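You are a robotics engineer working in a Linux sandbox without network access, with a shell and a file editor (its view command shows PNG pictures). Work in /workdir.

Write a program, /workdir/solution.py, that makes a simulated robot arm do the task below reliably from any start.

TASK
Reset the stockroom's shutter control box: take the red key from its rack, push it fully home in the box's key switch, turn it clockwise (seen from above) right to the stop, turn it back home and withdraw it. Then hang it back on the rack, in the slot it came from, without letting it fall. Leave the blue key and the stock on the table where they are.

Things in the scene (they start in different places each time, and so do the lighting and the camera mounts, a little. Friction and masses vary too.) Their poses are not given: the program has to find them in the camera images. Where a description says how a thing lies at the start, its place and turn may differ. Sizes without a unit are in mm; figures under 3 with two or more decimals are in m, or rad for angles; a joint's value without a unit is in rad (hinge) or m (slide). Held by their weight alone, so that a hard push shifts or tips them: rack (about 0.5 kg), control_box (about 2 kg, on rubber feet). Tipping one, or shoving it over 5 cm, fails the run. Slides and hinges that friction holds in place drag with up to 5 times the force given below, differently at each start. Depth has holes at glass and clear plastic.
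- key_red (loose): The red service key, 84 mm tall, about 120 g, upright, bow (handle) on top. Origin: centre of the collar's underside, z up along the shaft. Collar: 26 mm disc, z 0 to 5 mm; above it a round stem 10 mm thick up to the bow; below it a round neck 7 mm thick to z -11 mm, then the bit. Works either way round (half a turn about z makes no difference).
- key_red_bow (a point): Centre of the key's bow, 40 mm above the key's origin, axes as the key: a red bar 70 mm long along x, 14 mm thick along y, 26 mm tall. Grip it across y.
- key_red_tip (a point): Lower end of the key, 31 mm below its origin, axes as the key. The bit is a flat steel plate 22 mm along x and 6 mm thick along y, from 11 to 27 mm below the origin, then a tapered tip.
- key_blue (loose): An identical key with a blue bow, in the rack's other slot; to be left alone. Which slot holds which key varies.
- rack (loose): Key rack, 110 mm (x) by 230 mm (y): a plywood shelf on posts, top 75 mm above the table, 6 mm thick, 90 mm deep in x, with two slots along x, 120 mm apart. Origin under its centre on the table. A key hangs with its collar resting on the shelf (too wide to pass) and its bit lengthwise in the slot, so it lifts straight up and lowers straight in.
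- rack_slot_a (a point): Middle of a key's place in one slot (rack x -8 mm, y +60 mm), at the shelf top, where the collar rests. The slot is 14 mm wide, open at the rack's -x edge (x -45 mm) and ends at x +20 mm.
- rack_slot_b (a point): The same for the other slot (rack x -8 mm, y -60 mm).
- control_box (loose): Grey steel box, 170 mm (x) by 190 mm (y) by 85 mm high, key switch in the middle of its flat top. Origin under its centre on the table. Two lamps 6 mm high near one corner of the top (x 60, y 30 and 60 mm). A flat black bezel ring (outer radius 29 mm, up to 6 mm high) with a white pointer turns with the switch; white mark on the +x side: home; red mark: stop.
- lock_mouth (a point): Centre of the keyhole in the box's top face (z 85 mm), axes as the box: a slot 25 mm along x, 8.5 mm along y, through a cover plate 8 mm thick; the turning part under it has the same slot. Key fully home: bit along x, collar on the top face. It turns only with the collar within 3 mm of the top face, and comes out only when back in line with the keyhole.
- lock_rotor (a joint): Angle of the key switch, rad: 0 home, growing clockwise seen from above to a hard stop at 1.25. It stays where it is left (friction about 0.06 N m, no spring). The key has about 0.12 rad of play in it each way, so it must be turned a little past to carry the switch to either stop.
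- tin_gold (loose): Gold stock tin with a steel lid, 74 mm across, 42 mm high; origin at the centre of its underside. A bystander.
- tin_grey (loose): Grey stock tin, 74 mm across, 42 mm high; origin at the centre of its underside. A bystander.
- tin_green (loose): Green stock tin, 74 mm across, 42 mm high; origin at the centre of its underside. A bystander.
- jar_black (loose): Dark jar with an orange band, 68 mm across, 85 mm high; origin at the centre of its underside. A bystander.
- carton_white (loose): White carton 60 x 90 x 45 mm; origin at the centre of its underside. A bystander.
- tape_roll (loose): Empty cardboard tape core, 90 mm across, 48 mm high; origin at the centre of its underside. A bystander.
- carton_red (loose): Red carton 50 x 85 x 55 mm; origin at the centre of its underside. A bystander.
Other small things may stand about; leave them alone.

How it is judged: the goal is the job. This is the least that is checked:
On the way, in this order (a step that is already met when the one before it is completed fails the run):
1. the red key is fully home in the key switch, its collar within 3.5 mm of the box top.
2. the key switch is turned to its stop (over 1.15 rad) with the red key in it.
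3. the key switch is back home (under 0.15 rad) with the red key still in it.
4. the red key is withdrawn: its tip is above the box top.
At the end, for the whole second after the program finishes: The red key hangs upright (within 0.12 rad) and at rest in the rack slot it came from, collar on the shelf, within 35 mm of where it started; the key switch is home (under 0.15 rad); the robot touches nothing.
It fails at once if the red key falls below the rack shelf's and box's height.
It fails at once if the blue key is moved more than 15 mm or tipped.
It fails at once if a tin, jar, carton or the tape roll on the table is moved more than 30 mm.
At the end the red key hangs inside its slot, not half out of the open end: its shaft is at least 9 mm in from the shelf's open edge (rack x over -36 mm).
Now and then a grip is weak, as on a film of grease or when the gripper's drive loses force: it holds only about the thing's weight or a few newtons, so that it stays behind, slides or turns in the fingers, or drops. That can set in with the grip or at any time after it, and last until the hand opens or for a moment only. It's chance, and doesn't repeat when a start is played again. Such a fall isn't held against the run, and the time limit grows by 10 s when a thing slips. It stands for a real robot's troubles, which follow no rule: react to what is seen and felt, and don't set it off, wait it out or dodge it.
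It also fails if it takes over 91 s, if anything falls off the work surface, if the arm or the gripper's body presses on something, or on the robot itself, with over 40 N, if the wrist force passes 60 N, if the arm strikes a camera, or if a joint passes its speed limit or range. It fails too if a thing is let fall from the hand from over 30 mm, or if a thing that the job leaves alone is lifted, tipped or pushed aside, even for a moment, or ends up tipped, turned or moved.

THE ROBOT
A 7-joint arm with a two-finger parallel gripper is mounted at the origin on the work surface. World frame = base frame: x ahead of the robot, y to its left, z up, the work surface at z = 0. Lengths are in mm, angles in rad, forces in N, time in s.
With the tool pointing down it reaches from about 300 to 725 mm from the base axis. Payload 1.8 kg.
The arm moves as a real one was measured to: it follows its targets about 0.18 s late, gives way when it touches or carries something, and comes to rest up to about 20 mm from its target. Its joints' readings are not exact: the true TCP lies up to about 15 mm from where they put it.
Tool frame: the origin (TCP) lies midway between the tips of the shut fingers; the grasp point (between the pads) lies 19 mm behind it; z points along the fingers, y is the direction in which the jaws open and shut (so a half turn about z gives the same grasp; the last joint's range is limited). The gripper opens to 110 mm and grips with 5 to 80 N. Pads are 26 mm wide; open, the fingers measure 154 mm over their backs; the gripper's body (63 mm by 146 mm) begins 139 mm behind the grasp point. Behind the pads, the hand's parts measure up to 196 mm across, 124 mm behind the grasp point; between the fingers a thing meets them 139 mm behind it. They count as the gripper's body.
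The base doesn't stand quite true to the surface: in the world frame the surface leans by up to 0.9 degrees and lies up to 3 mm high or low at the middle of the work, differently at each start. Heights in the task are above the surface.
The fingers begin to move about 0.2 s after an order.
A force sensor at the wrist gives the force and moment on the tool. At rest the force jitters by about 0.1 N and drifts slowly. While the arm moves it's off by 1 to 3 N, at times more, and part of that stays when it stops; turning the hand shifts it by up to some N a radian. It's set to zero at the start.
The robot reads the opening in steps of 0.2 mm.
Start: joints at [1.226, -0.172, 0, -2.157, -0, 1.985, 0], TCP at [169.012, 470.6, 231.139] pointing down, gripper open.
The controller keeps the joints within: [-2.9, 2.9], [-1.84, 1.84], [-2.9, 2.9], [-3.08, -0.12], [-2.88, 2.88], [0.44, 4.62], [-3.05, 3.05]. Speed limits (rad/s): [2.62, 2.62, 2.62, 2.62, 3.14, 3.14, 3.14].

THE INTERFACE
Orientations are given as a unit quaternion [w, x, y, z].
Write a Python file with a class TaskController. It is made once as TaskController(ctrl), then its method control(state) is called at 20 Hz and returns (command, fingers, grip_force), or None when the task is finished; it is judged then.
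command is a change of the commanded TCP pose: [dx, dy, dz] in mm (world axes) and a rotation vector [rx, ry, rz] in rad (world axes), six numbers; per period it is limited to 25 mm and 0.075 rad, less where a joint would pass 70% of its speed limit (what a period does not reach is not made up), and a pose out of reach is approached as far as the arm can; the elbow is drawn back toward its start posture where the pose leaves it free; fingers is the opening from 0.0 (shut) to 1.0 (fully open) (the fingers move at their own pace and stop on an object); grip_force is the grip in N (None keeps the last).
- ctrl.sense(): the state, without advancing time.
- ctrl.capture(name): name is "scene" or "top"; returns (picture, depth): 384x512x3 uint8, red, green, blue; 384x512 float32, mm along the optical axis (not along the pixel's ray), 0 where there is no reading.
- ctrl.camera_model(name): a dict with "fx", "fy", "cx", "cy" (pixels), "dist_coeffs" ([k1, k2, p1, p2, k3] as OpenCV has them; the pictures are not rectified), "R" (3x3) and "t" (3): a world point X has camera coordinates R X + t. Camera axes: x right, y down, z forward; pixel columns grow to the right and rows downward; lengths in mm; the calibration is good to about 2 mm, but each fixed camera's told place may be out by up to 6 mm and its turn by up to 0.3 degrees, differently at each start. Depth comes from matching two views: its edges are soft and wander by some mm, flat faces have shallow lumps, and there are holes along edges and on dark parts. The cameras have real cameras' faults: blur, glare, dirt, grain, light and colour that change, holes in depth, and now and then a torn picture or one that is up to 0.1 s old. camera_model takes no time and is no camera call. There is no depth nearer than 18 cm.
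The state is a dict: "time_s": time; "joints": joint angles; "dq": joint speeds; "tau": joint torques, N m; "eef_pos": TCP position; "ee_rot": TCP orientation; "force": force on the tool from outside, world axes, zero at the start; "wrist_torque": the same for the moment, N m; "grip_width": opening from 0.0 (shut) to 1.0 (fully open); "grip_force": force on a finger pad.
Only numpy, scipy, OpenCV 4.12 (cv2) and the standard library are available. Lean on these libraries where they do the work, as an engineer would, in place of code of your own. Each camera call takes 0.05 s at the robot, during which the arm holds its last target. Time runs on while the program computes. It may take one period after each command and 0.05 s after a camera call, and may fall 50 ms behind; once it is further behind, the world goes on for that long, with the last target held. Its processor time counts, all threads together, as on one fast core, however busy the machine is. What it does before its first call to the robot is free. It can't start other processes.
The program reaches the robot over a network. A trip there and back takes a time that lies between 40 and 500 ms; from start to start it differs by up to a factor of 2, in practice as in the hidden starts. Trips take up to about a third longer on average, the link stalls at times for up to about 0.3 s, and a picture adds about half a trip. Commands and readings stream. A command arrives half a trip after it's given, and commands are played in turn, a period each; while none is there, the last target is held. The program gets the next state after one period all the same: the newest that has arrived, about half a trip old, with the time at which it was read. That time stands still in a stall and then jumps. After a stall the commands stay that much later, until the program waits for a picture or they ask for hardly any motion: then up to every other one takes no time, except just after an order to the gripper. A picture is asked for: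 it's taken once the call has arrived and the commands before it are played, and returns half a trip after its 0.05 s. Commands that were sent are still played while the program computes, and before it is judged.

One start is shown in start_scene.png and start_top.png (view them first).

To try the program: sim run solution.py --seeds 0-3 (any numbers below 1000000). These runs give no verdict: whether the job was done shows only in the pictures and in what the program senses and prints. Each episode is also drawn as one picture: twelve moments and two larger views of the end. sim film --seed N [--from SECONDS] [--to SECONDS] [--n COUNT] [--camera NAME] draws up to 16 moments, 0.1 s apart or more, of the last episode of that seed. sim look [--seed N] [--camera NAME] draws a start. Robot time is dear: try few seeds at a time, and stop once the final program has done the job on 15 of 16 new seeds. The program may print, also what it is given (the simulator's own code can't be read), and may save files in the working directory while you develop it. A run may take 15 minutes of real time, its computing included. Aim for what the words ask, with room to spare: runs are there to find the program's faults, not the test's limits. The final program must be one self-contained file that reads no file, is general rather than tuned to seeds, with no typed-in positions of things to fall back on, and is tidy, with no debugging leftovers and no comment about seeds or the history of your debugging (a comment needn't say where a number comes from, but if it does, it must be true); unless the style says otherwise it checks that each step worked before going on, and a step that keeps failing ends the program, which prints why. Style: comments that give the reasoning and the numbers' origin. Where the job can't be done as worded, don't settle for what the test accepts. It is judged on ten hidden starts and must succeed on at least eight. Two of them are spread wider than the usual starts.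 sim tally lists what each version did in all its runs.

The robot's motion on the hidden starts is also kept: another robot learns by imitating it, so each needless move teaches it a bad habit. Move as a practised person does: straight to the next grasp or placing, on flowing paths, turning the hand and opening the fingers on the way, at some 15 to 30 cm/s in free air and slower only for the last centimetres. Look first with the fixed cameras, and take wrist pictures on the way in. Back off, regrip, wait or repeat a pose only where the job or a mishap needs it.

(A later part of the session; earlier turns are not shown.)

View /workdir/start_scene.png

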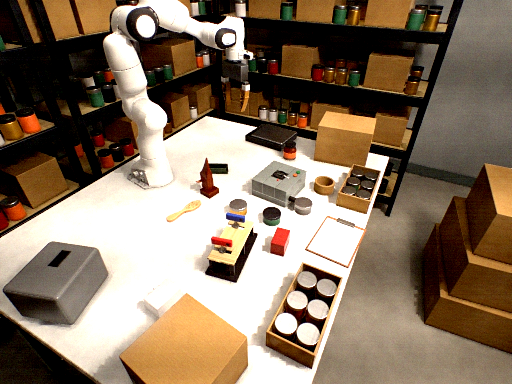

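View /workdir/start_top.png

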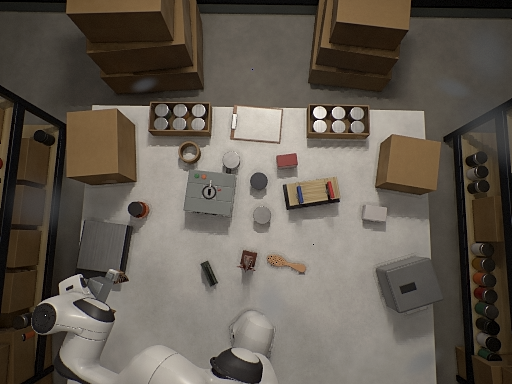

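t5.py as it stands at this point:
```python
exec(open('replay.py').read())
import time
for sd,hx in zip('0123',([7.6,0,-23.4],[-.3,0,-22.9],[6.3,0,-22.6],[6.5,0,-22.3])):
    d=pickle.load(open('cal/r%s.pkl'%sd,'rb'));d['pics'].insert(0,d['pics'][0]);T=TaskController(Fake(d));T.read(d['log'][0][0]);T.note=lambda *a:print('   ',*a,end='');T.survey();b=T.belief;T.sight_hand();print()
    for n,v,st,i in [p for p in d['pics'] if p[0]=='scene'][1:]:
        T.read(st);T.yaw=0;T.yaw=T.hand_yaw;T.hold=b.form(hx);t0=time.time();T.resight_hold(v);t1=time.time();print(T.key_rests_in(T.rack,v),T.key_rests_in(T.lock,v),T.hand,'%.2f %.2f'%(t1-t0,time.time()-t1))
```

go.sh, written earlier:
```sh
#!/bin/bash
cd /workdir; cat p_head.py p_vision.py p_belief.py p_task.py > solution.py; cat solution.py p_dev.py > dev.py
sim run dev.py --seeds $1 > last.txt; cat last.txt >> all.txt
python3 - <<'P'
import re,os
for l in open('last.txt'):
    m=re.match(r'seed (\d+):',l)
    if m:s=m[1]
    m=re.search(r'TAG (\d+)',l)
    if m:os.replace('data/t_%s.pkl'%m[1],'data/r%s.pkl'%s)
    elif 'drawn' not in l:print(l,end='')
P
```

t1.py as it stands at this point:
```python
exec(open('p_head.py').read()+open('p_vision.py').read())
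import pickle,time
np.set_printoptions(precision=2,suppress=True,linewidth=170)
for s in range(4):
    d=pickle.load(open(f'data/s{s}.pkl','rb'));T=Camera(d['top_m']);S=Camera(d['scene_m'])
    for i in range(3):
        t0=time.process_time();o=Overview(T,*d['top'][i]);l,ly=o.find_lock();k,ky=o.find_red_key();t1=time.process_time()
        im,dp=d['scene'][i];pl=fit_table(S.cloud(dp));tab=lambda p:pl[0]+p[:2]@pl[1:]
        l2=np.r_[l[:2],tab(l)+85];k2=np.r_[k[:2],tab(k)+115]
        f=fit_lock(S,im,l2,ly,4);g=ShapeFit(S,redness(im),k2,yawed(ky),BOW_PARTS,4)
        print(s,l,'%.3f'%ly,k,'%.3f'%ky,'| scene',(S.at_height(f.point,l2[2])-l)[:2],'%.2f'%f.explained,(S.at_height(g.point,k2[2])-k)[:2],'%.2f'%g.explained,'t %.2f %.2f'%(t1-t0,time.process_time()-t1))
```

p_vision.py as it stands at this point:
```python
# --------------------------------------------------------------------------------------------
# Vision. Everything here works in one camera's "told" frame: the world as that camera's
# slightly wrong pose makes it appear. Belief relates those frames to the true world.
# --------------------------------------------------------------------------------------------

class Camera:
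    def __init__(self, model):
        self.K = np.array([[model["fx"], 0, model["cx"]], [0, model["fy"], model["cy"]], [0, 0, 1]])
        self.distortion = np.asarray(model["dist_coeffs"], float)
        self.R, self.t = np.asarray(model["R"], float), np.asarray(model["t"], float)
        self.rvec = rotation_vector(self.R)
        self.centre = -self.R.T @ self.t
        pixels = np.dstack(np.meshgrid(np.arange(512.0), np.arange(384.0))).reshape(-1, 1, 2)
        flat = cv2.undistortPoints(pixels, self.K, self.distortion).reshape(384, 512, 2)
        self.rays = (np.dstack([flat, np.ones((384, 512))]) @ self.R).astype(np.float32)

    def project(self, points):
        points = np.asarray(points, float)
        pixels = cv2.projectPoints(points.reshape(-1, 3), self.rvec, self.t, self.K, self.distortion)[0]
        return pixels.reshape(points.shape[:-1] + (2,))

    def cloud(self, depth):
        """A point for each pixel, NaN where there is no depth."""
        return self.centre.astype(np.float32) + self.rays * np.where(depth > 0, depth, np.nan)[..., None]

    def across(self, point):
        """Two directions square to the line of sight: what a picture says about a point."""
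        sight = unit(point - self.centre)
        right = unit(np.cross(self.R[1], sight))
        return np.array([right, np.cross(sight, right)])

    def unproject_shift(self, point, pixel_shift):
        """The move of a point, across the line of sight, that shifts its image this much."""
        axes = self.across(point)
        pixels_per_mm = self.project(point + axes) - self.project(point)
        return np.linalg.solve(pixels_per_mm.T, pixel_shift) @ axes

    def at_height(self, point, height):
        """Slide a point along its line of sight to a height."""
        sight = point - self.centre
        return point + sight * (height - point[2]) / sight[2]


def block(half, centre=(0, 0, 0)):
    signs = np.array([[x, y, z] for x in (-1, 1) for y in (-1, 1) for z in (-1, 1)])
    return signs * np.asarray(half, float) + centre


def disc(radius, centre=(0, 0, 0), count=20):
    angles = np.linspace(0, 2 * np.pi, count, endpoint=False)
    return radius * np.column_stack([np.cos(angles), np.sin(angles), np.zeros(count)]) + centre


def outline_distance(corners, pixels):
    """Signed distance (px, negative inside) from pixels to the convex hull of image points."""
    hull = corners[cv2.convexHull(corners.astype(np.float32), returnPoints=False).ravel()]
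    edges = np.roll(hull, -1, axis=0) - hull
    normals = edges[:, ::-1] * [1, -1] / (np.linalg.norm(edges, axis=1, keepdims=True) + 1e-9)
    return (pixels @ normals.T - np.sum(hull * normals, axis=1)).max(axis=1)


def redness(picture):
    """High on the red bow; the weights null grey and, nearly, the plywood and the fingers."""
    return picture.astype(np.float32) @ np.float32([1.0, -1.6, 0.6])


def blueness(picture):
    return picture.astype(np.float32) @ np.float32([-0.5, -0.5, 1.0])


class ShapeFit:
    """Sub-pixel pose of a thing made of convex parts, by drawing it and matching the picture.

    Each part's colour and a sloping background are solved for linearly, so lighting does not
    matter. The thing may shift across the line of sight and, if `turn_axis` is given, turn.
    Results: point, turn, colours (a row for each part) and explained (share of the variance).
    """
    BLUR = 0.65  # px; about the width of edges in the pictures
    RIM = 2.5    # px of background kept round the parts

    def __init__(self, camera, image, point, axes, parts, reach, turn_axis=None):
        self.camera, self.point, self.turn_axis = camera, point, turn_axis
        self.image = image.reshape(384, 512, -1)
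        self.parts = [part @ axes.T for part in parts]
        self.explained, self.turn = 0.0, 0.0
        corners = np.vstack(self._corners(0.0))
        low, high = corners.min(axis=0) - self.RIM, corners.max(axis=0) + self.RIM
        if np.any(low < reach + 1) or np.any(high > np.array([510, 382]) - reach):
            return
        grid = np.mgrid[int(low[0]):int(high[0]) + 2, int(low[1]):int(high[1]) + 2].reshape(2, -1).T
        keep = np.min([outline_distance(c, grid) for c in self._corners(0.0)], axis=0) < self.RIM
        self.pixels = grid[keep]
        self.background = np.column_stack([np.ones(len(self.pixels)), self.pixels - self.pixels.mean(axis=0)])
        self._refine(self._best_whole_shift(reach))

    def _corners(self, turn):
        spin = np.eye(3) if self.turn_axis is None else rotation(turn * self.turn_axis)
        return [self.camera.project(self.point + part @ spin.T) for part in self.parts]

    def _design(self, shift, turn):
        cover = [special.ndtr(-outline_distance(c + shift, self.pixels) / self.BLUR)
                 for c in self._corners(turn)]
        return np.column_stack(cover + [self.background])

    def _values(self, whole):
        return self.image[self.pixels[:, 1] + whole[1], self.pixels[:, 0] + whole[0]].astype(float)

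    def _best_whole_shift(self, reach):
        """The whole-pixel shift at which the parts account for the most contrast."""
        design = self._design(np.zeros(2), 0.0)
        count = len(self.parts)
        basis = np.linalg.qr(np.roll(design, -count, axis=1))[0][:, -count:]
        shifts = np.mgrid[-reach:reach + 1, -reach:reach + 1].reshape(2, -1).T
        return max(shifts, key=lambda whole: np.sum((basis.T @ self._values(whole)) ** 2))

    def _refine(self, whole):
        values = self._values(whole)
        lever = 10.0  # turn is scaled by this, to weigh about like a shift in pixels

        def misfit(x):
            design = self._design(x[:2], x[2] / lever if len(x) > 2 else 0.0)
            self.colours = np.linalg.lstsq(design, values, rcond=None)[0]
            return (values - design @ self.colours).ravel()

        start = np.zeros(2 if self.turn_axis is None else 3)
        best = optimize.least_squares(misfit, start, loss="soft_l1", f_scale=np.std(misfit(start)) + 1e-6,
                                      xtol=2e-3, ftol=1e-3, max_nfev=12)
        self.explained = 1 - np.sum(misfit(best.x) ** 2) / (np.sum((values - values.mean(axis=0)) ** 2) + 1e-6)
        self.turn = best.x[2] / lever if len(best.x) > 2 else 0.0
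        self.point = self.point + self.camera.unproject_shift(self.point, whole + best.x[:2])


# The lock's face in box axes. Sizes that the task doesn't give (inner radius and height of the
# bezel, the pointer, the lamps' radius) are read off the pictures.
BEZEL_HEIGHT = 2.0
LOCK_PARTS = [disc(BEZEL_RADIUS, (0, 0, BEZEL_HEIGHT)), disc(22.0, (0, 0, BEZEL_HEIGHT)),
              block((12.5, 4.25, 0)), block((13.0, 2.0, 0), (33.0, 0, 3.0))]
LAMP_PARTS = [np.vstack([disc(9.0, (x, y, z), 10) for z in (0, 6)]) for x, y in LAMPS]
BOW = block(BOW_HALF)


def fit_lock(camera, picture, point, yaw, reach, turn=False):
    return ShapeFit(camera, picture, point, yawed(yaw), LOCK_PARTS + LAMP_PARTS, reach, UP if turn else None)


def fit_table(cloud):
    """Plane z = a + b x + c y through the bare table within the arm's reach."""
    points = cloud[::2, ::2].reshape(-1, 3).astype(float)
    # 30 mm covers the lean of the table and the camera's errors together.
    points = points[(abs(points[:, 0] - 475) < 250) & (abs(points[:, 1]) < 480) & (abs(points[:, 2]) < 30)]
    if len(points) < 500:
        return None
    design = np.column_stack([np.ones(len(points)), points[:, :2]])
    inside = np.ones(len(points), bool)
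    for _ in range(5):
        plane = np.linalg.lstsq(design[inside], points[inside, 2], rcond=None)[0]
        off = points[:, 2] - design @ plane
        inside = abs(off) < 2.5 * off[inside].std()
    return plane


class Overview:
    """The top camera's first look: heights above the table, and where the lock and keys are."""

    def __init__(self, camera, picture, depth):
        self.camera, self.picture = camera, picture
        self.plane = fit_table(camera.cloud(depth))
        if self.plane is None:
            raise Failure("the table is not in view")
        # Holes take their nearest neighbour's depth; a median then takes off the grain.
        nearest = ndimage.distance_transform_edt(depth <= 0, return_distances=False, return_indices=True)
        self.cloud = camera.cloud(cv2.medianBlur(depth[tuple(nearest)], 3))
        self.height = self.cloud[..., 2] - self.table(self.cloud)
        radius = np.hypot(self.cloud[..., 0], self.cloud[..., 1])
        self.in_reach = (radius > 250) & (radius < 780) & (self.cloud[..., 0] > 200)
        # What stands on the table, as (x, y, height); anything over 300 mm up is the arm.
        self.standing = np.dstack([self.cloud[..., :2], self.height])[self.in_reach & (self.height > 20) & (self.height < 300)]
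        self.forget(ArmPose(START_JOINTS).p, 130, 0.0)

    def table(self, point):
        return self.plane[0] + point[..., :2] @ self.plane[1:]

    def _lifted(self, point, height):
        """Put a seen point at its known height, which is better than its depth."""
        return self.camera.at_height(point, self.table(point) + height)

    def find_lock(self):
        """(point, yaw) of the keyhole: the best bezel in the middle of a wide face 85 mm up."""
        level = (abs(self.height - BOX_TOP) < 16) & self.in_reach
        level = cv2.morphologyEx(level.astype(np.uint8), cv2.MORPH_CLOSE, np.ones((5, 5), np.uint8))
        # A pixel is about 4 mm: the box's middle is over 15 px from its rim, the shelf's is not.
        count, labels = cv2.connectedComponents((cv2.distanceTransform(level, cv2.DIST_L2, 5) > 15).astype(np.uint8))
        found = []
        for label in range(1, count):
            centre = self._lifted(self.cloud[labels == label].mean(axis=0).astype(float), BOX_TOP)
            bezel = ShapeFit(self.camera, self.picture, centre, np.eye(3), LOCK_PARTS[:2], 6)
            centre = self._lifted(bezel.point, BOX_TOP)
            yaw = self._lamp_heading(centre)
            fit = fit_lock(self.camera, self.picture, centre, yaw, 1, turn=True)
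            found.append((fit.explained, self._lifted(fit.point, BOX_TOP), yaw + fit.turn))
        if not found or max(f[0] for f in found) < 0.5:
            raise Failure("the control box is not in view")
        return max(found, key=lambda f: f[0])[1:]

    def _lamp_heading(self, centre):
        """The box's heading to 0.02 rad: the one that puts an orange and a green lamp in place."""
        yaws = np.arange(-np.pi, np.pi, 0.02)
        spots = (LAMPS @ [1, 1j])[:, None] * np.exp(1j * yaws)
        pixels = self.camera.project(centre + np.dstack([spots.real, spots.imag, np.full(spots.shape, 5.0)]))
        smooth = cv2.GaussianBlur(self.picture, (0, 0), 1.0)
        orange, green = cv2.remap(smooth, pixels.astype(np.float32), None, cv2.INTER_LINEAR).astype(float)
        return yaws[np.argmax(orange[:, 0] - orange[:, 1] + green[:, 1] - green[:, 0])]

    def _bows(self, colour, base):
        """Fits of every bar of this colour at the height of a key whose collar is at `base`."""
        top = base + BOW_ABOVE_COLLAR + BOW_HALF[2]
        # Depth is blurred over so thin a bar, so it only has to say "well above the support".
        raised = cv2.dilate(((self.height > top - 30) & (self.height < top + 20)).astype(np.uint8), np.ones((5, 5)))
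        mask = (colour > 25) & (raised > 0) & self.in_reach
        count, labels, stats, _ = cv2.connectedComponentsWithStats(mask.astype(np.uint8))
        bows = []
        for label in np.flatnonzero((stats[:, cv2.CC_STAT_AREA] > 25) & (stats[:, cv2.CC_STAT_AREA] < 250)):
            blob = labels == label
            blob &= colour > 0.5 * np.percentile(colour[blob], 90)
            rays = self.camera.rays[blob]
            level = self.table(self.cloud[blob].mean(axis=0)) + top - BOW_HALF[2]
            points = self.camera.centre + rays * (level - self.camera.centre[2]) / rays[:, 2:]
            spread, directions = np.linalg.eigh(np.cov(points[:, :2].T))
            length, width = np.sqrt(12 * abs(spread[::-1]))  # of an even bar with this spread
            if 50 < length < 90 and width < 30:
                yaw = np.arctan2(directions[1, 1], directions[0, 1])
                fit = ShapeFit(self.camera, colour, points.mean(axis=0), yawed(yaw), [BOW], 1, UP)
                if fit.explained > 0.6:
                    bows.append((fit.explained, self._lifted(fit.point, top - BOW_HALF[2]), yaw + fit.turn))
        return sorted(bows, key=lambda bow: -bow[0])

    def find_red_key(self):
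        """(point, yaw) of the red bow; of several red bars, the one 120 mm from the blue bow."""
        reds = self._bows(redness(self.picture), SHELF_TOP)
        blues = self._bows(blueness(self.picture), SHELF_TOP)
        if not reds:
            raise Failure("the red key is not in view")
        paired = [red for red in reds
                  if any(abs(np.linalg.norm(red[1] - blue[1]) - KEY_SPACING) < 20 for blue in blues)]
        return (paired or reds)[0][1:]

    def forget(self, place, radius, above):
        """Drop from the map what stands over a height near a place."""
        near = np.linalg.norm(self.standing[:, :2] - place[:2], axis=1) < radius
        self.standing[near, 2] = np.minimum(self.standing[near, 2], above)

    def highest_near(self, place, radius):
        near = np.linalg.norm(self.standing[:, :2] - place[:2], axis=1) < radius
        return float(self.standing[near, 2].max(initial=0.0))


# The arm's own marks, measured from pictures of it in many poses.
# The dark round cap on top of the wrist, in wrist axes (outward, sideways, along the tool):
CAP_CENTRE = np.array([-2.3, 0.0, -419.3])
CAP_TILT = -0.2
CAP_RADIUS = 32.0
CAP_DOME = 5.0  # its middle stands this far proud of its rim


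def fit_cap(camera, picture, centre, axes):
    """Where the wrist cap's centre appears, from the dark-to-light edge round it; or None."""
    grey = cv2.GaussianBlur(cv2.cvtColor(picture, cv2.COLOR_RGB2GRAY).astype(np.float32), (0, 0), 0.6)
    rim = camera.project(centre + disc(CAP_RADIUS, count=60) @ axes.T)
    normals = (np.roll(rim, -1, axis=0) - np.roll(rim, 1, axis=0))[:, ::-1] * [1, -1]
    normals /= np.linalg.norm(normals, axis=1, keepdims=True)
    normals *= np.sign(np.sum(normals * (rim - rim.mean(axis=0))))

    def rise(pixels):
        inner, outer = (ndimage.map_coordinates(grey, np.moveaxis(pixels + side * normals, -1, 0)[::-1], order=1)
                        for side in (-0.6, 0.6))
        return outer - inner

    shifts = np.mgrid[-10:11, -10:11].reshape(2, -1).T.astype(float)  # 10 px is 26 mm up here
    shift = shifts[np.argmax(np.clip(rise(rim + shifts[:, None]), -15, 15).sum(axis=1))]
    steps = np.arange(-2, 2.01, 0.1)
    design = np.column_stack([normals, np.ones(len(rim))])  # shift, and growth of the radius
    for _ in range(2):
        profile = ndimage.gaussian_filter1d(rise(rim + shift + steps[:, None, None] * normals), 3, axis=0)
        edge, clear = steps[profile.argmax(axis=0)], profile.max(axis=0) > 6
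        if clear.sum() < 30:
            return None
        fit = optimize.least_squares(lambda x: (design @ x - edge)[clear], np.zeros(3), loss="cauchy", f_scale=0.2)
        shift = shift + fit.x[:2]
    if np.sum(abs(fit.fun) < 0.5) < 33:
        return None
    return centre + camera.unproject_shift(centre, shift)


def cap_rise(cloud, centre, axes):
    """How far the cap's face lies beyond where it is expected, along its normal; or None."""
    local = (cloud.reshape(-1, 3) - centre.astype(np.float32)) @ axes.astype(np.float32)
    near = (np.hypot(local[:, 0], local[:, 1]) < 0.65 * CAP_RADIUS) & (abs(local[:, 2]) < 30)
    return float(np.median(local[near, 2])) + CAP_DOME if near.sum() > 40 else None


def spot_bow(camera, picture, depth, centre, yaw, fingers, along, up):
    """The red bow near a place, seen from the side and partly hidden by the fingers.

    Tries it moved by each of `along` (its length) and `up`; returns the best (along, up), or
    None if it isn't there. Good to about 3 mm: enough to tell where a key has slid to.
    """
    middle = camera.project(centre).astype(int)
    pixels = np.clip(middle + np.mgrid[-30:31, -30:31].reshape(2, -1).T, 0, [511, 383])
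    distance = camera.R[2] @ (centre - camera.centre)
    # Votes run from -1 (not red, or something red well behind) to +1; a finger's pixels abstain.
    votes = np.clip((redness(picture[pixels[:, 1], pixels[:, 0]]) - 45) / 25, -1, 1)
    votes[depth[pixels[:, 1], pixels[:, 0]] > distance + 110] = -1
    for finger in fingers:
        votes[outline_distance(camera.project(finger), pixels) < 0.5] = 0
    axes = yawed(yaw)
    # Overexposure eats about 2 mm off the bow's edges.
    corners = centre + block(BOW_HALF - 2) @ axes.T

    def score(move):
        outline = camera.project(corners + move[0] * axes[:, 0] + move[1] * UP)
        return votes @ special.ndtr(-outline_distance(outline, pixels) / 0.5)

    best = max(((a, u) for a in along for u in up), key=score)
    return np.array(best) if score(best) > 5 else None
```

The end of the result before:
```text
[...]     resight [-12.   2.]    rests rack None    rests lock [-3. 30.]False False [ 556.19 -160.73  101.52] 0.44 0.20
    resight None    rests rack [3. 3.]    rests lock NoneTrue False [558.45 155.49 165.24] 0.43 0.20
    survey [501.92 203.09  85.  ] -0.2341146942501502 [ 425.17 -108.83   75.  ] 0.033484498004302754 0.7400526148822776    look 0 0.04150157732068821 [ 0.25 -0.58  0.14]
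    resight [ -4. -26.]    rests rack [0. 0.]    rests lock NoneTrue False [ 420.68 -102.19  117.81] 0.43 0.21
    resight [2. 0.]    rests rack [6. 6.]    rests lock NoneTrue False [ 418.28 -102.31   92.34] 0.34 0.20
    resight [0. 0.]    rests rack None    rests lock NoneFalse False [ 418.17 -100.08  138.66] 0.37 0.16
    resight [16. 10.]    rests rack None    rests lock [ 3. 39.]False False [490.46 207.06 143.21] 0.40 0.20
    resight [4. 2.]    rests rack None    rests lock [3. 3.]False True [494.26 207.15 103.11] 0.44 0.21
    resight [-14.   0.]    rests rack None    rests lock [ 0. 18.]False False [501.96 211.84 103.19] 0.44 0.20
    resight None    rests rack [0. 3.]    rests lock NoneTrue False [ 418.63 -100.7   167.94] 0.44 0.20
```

```bash
cd /workdir; python3 - <<'E'
s=open('p_vision.py').read()
s=s.replace("""    # Votes run from -1 (not red, or something red well behind) to +1; a finger's pixels abstain.
""","""    # Votes run from -1 (not red) to +1. Red things well behind, and a finger's pixels, abstain.
""").replace("votes[depth[pixels[:, 1], pixels[:, 0]] > distance + 110] = -1","votes[(votes > 0) & (depth[pixels[:, 1], pixels[:, 0]] > distance + 70)] = 0")
s=s.replace("""    def score(move):
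        outline = camera.project(corners + move[0] * axes[:, 0] + move[1] * UP)
        return votes @ special.ndtr(-outline_distance(outline, pixels) / 0.5)

    best = max(((a, u) for a in along for u in up), key=score)
    return np.array(best) if score(best) > 5 else None
""","""    # Drawn once, the outline is slid over the votes: over 40 mm its shape hardly changes.
    outline = camera.project(corners)
    cover = special.ndtr(-outline_distance(outline, pixels) / 0.5).reshape(61, 61)
    scores = cv2.filter2D(votes.reshape(61, 61).astype(float), -1, cover, borderType=cv2.BORDER_CONSTANT)
    moves = np.array([(a, u) for a in along for u in up])
    shifts = camera.project(centre + moves @ [axes[:, 0], UP]) - camera.project(centre)
    scores = ndimage.map_coordinates(scores, (30 + shifts).T, order=1)
    return moves[scores.argmax()] if scores.max() > 5 else None
""")
open('p_vision.py','w').write(s)
E
cat p_head.py p_vision.py p_belief.py p_task.py > full.py; python3 t5.py | cut -c1-75; ./go.sh 4-9
```

```text
    survey [ 622.33 -282.78   85.  ] 0.1581361171961002 [511.24 208.35  75.
    resight [ -4. -22.]    rests rack [0. 0.]    rests lock NoneTrue False 
    resight [2. 6.]    rests rack [3. 6.]    rests lock NoneTrue False [503
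    resight [4. 2.]    rests rack None    rests lock NoneFalse False [503.0
    resight [ 0. -4.]    rests rack None    rests lock NoneFalse False [ 62
    resight [0. 0.]    rests rack None    rests lock NoneFalse False [ 623.
    resight [0. 0.]    rests rack None    rests lock [0. 0.]False True [ 61
    resight [0. 4.]    rests rack None    rests lock NoneFalse False [ 620.
    resight None    rests rack [6. 3.]    rests lock NoneTrue False [504.86
    survey [425.37 373.87  85.  ] -0.07282931219672939 [ 445.15 -239.06   7
    resight None    rests rack None    rests lock NoneFalse False [ 443.32 
    resight [0. 0.]    rests rack [3. 9.]    rests lock NoneFalse False [ 4
    resight [2. 0.]    rests rack None    rests lock NoneFalse False [ 443.
    resight [6. 2.]    rests rack None    rests lock [-6. 39.]False False [
    resight [6. 2.]    rests rack None    rests lock [-6. 33.]False False [
    resight [4. 6.]    rests rack None    rests lock [0. 6.]False True [425
    resight [0. 4.]    rests rack None    rests lock NoneFalse False [425.4
    resight None    rests rack [0. 3.]    rests lock NoneTrue False [ 442.9
    survey [ 556.22 -165.54   85.  ] -0.30818530227002805 [564.42 151.64  7
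    resight [ -4. -22.]    rests rack [0. 0.]    rests lock NoneTrue False 
    resight [2. 6.]    rests rack [3. 6.]    rests lock NoneTrue False [558
    resight [0. 4.]    rests rack None    rests lock NoneFalse False [557.0
    resight [0. 4.]    rests rack None    rests lock [ 3. 39.]False False [
    resight [0. 4.]    rests rack None    rests lock [ 9. 39.]False False [
    resight [2. 6.]    rests rack None    rests lock [0. 3.]False True [ 54
    resight [-10.   2.]    rests rack None    rests lock [-3. 30.]False Fal
    resight None    rests rack [6. 3.]    rests lock NoneTrue False [558.45
    survey [501.92 203.09  85.  ] -0.2341146942501502 [ 425.17 -108.83   75
    resight [ -6. -26.]    rests rack [0. 0.]    rests lock NoneTrue False 
    resight [0. 0.]    rests rack [3. 6.]    rests lock NoneTrue False [ 41
    resight [0. 0.]    rests rack None    rests lock NoneFalse False [ 418.
    resight [16.  6.]    rests rack None    rests lock [ 9. 39.]False False
    resight [6. 2.]    rests rack None    rests lock [6. 3.]False True [494
    resight [-16.   2.]    rests rack None    rests lock [ 0. 15.]False Fal
    resight None    rests rack [-3.  3.]    rests lock NoneTrue False [ 418
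seed 4: ran (24.19 s, 0.12 s of it while the program computed)
  peaks (forces smoothed over 0.04 s; joint_speed as a share of its limit): {'wrist_N': 6.14, 'joint_speed': 0.35}
  printed:
    0.84 survey [ 500.79 -297.46   85.  ] -0.23 [554.01 272.12  75.  ] -0.263 0.778
    4.25 look 0 0.451 [-2.48 -0.93 -1.43]
    5.45 grip 11.946 30.747
    5.45 hold [ -0.39  -0.24 -23.21]
    9.37 look 0 0.634 [-1.39 -0.71 -0.26]
    11.06 lowered -0.103 [-1.27  1.28  9.55 -0.01] [ 0.28 -0.23 -0.1 ]
    13.12 stop -1.422 0.292 0.087 11.697 [-1.52 -0.88 -0.1 ]
    15.32 stop 0.163 0.304 0.088 11.697 [ 0.35  0.88 -0.17]
    15.81 centred
    21.27 lowered -0.303 [-1.91 -2.   11.62  0.01] [ 1.06 -0.67 -0.3 ]
    22.82 rests rack [-6.  3.]
    Done: the switch was turned to its stop and back, and the key hangs in its slot.
seed 5: ran (24.6 s, 0.05 s of it while the program computed)
  peaks (forces smoothed over 0.04 s; joint_speed as a share of its limit): {'wrist_N': 7.02, 'joint_speed': 0.35}
  printed:
    0.64 survey [467.94 374.27  85.  ] -0.324 [455.86 -90.56  75.  ] -0.147 0.503
    4.58 look 0 0.156 [-1.32 -0.61  0.67]
    5.83 grip 11.697 50.0
    5.83 hold [  0.9   -0.35 -21.75]
    9.53 look 1 0.194 [-0.43 -0.17 -0.38]
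    11.37 lowered 0.486 [-0.71 -0.51  5.94  0.01] [ 0.68 -0.4   0.49]
    13.53 stop -1.427 0.393 0.231 11.697 [-1.71 -2.56  0.6 ]
    15.88 stop 0.173 0.383 0.247 11.697 [-0.48 -0.81  0.56]
    16.37 centred
    21.62 lowered -0.18 [-1.02  1.04  3.69  0.01] [-0.01 -0.25 -0.18]
    23.25 rests rack [0. 0.]
    Done: the switch was turned to its stop and back, and the key hangs in its slot.
seed 6: ran (25.67 s, 0.1 s of it while the program computed)
  peaks (forces smoothed over 0.04 s; joint_speed as a share of its limit): {'wrist_N': 7.02, 'joint_speed': 0.34}
  printed:
    0.87 survey [ 559.58 -259.2    85.  ] -0.113 [610.15 212.4   75.  ] -0.183 0.74
    4.58 look 0 0.159 [ 1.69  0.67 -0.38]
    5.88 grip 11.697 50.0
    5.88 hold [ -0.63   0.07 -23.35]
    9.49 look 0 0.138 [-0.14 -0.96 -0.1 ]
    11.39 lowered -0.509 [-0.59  0.65  3.79 -0.01] [ 0.73  0.35 -0.51]
    13.93 stop -1.442 0.446 0.305 11.697 [-1.35 -0.87 -0.46]
    16.39 stop 0.171 0.46 0.313 11.697 [-0.12  1.25 -0.49]
    16.93 centred
    22.44 lowered -0.166 [-1.21 -0.91  3.23  0.  ] [ 1.61  0.3  -0.17]
    24.29 rests rack [6. 3.]
    Done: the switch was turned to its stop and back, and the key hangs in its slot.
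seed 7: ran (25.23 s, 0.05 s of it while the program computed)
  peaks (forces smoothed over 0.04 s; joint_speed as a share of its limit): {'wrist_N': 7.67, 'joint_speed': 0.35}
  printed:
    0.60 survey [509.04 241.1   85.  ] 0.22 [ 586.53 -186.93   75.  ] -0.207 0.682
    5.01 look 0 0.688 [-0.13  1.39 -0.56]
    6.26 grip 11.697 50.0
    6.26 hold [  0.1   -0.13 -22.89]
    9.68 look 0 0.185 [0.52 0.44 0.42]
    11.37 lowered -0.046 [-1.82 -0.5   9.1  -0.01] [ 0.44  0.03 -0.05]
    13.73 stop -1.427 0.398 0.257 11.697 [-0.15 -2.06  0.04]
    16.23 stop 0.174 0.391 0.253 11.697 [0.22 0.79 0.02]
    16.78 centred
    21.98 lowered -0.228 [-0.82  0.85  5.23 -0.01] [ 1.46 -0.61 -0.23]
    23.88 rests rack [ 0. -3.]
    Done: the switch was turned to its stop and back, and the key hangs in its slot.
seed 8: ran (23.62 s, 0.05 s of it while the program computed)
  peaks (forces smoothed over 0.04 s; joint_speed as a share of its limit): {'wrist_N': 8.54, 'joint_speed': 0.35}
  printed:
    0.57 survey [ 575.21 -212.05   85.  ] -0.103 [525.58 246.68  75.  ] 0.112 0.68
    3.88 look 0 0.095 [ 1.51 -1.13 -0.5 ]
    5.09 grip 11.697 49.972
    5.09 hold [ -0.03  -0.19 -22.69]
    8.77 look 1 0.382 [-0.17 -0.36 -0.91]
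    10.52 lowered -0.196 [-0.97  0.54  4.51 -0.  ] [ 0.63  0.76 -0.2 ]
    12.67 stop -1.414 0.37 0.115 11.697 [-0.76 -0.86 -0.08]
    15.02 stop 0.17 0.264 0.089 11.697 [ 1.53  1.78 -0.14]
    15.52 centred
    20.57 lowered -0.34 [-1.01 -0.74  4.   -0.01] [ 1.02 -0.12 -0.34]
    22.27 rests rack [0. 0.]
    Done: the switch was turned to its stop and back, and the key hangs in its slot.
seed 9: ran (26.21 s, 0.06 s of it while the program computed)
  peaks (forces smoothed over 0.04 s; joint_speed as a share of its limit): {'wrist_N': 6.78, 'joint_speed': 0.35}
  printed:
    0.78 survey [530.09 235.86  85.  ] 0.291 [ 538.74 -292.35   75.  ] 0.055 0.452
    5.52 look 0 0.575 [-0.42  1.8  -1.59]
    6.76 grip 11.697 49.996
    6.76 hold [  0.14   0.02 -23.39]
    10.85 look 1 0.066 [0.63 0.17 0.46]
    12.84 lowered 0.411 [-1.14 -0.29  4.38  0.  ] [0.67 0.42 0.41]
    15.00 stop -1.426 0.363 0.213 11.697 [-0.54 -0.38  0.49]
    17.30 stop 0.172 0.391 0.21 11.697 [-0.54  0.95  0.47]
    17.79 centred
    23.09 lowered -0.22 [-1.18  0.42  4.92  0.  ] [ 0.62 -0.38 -0.22]
    24.82 rests rack [ 0. -3.]
    Done: the switch was turned to its stop and back, and the key hangs in its slot.
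6 run
```

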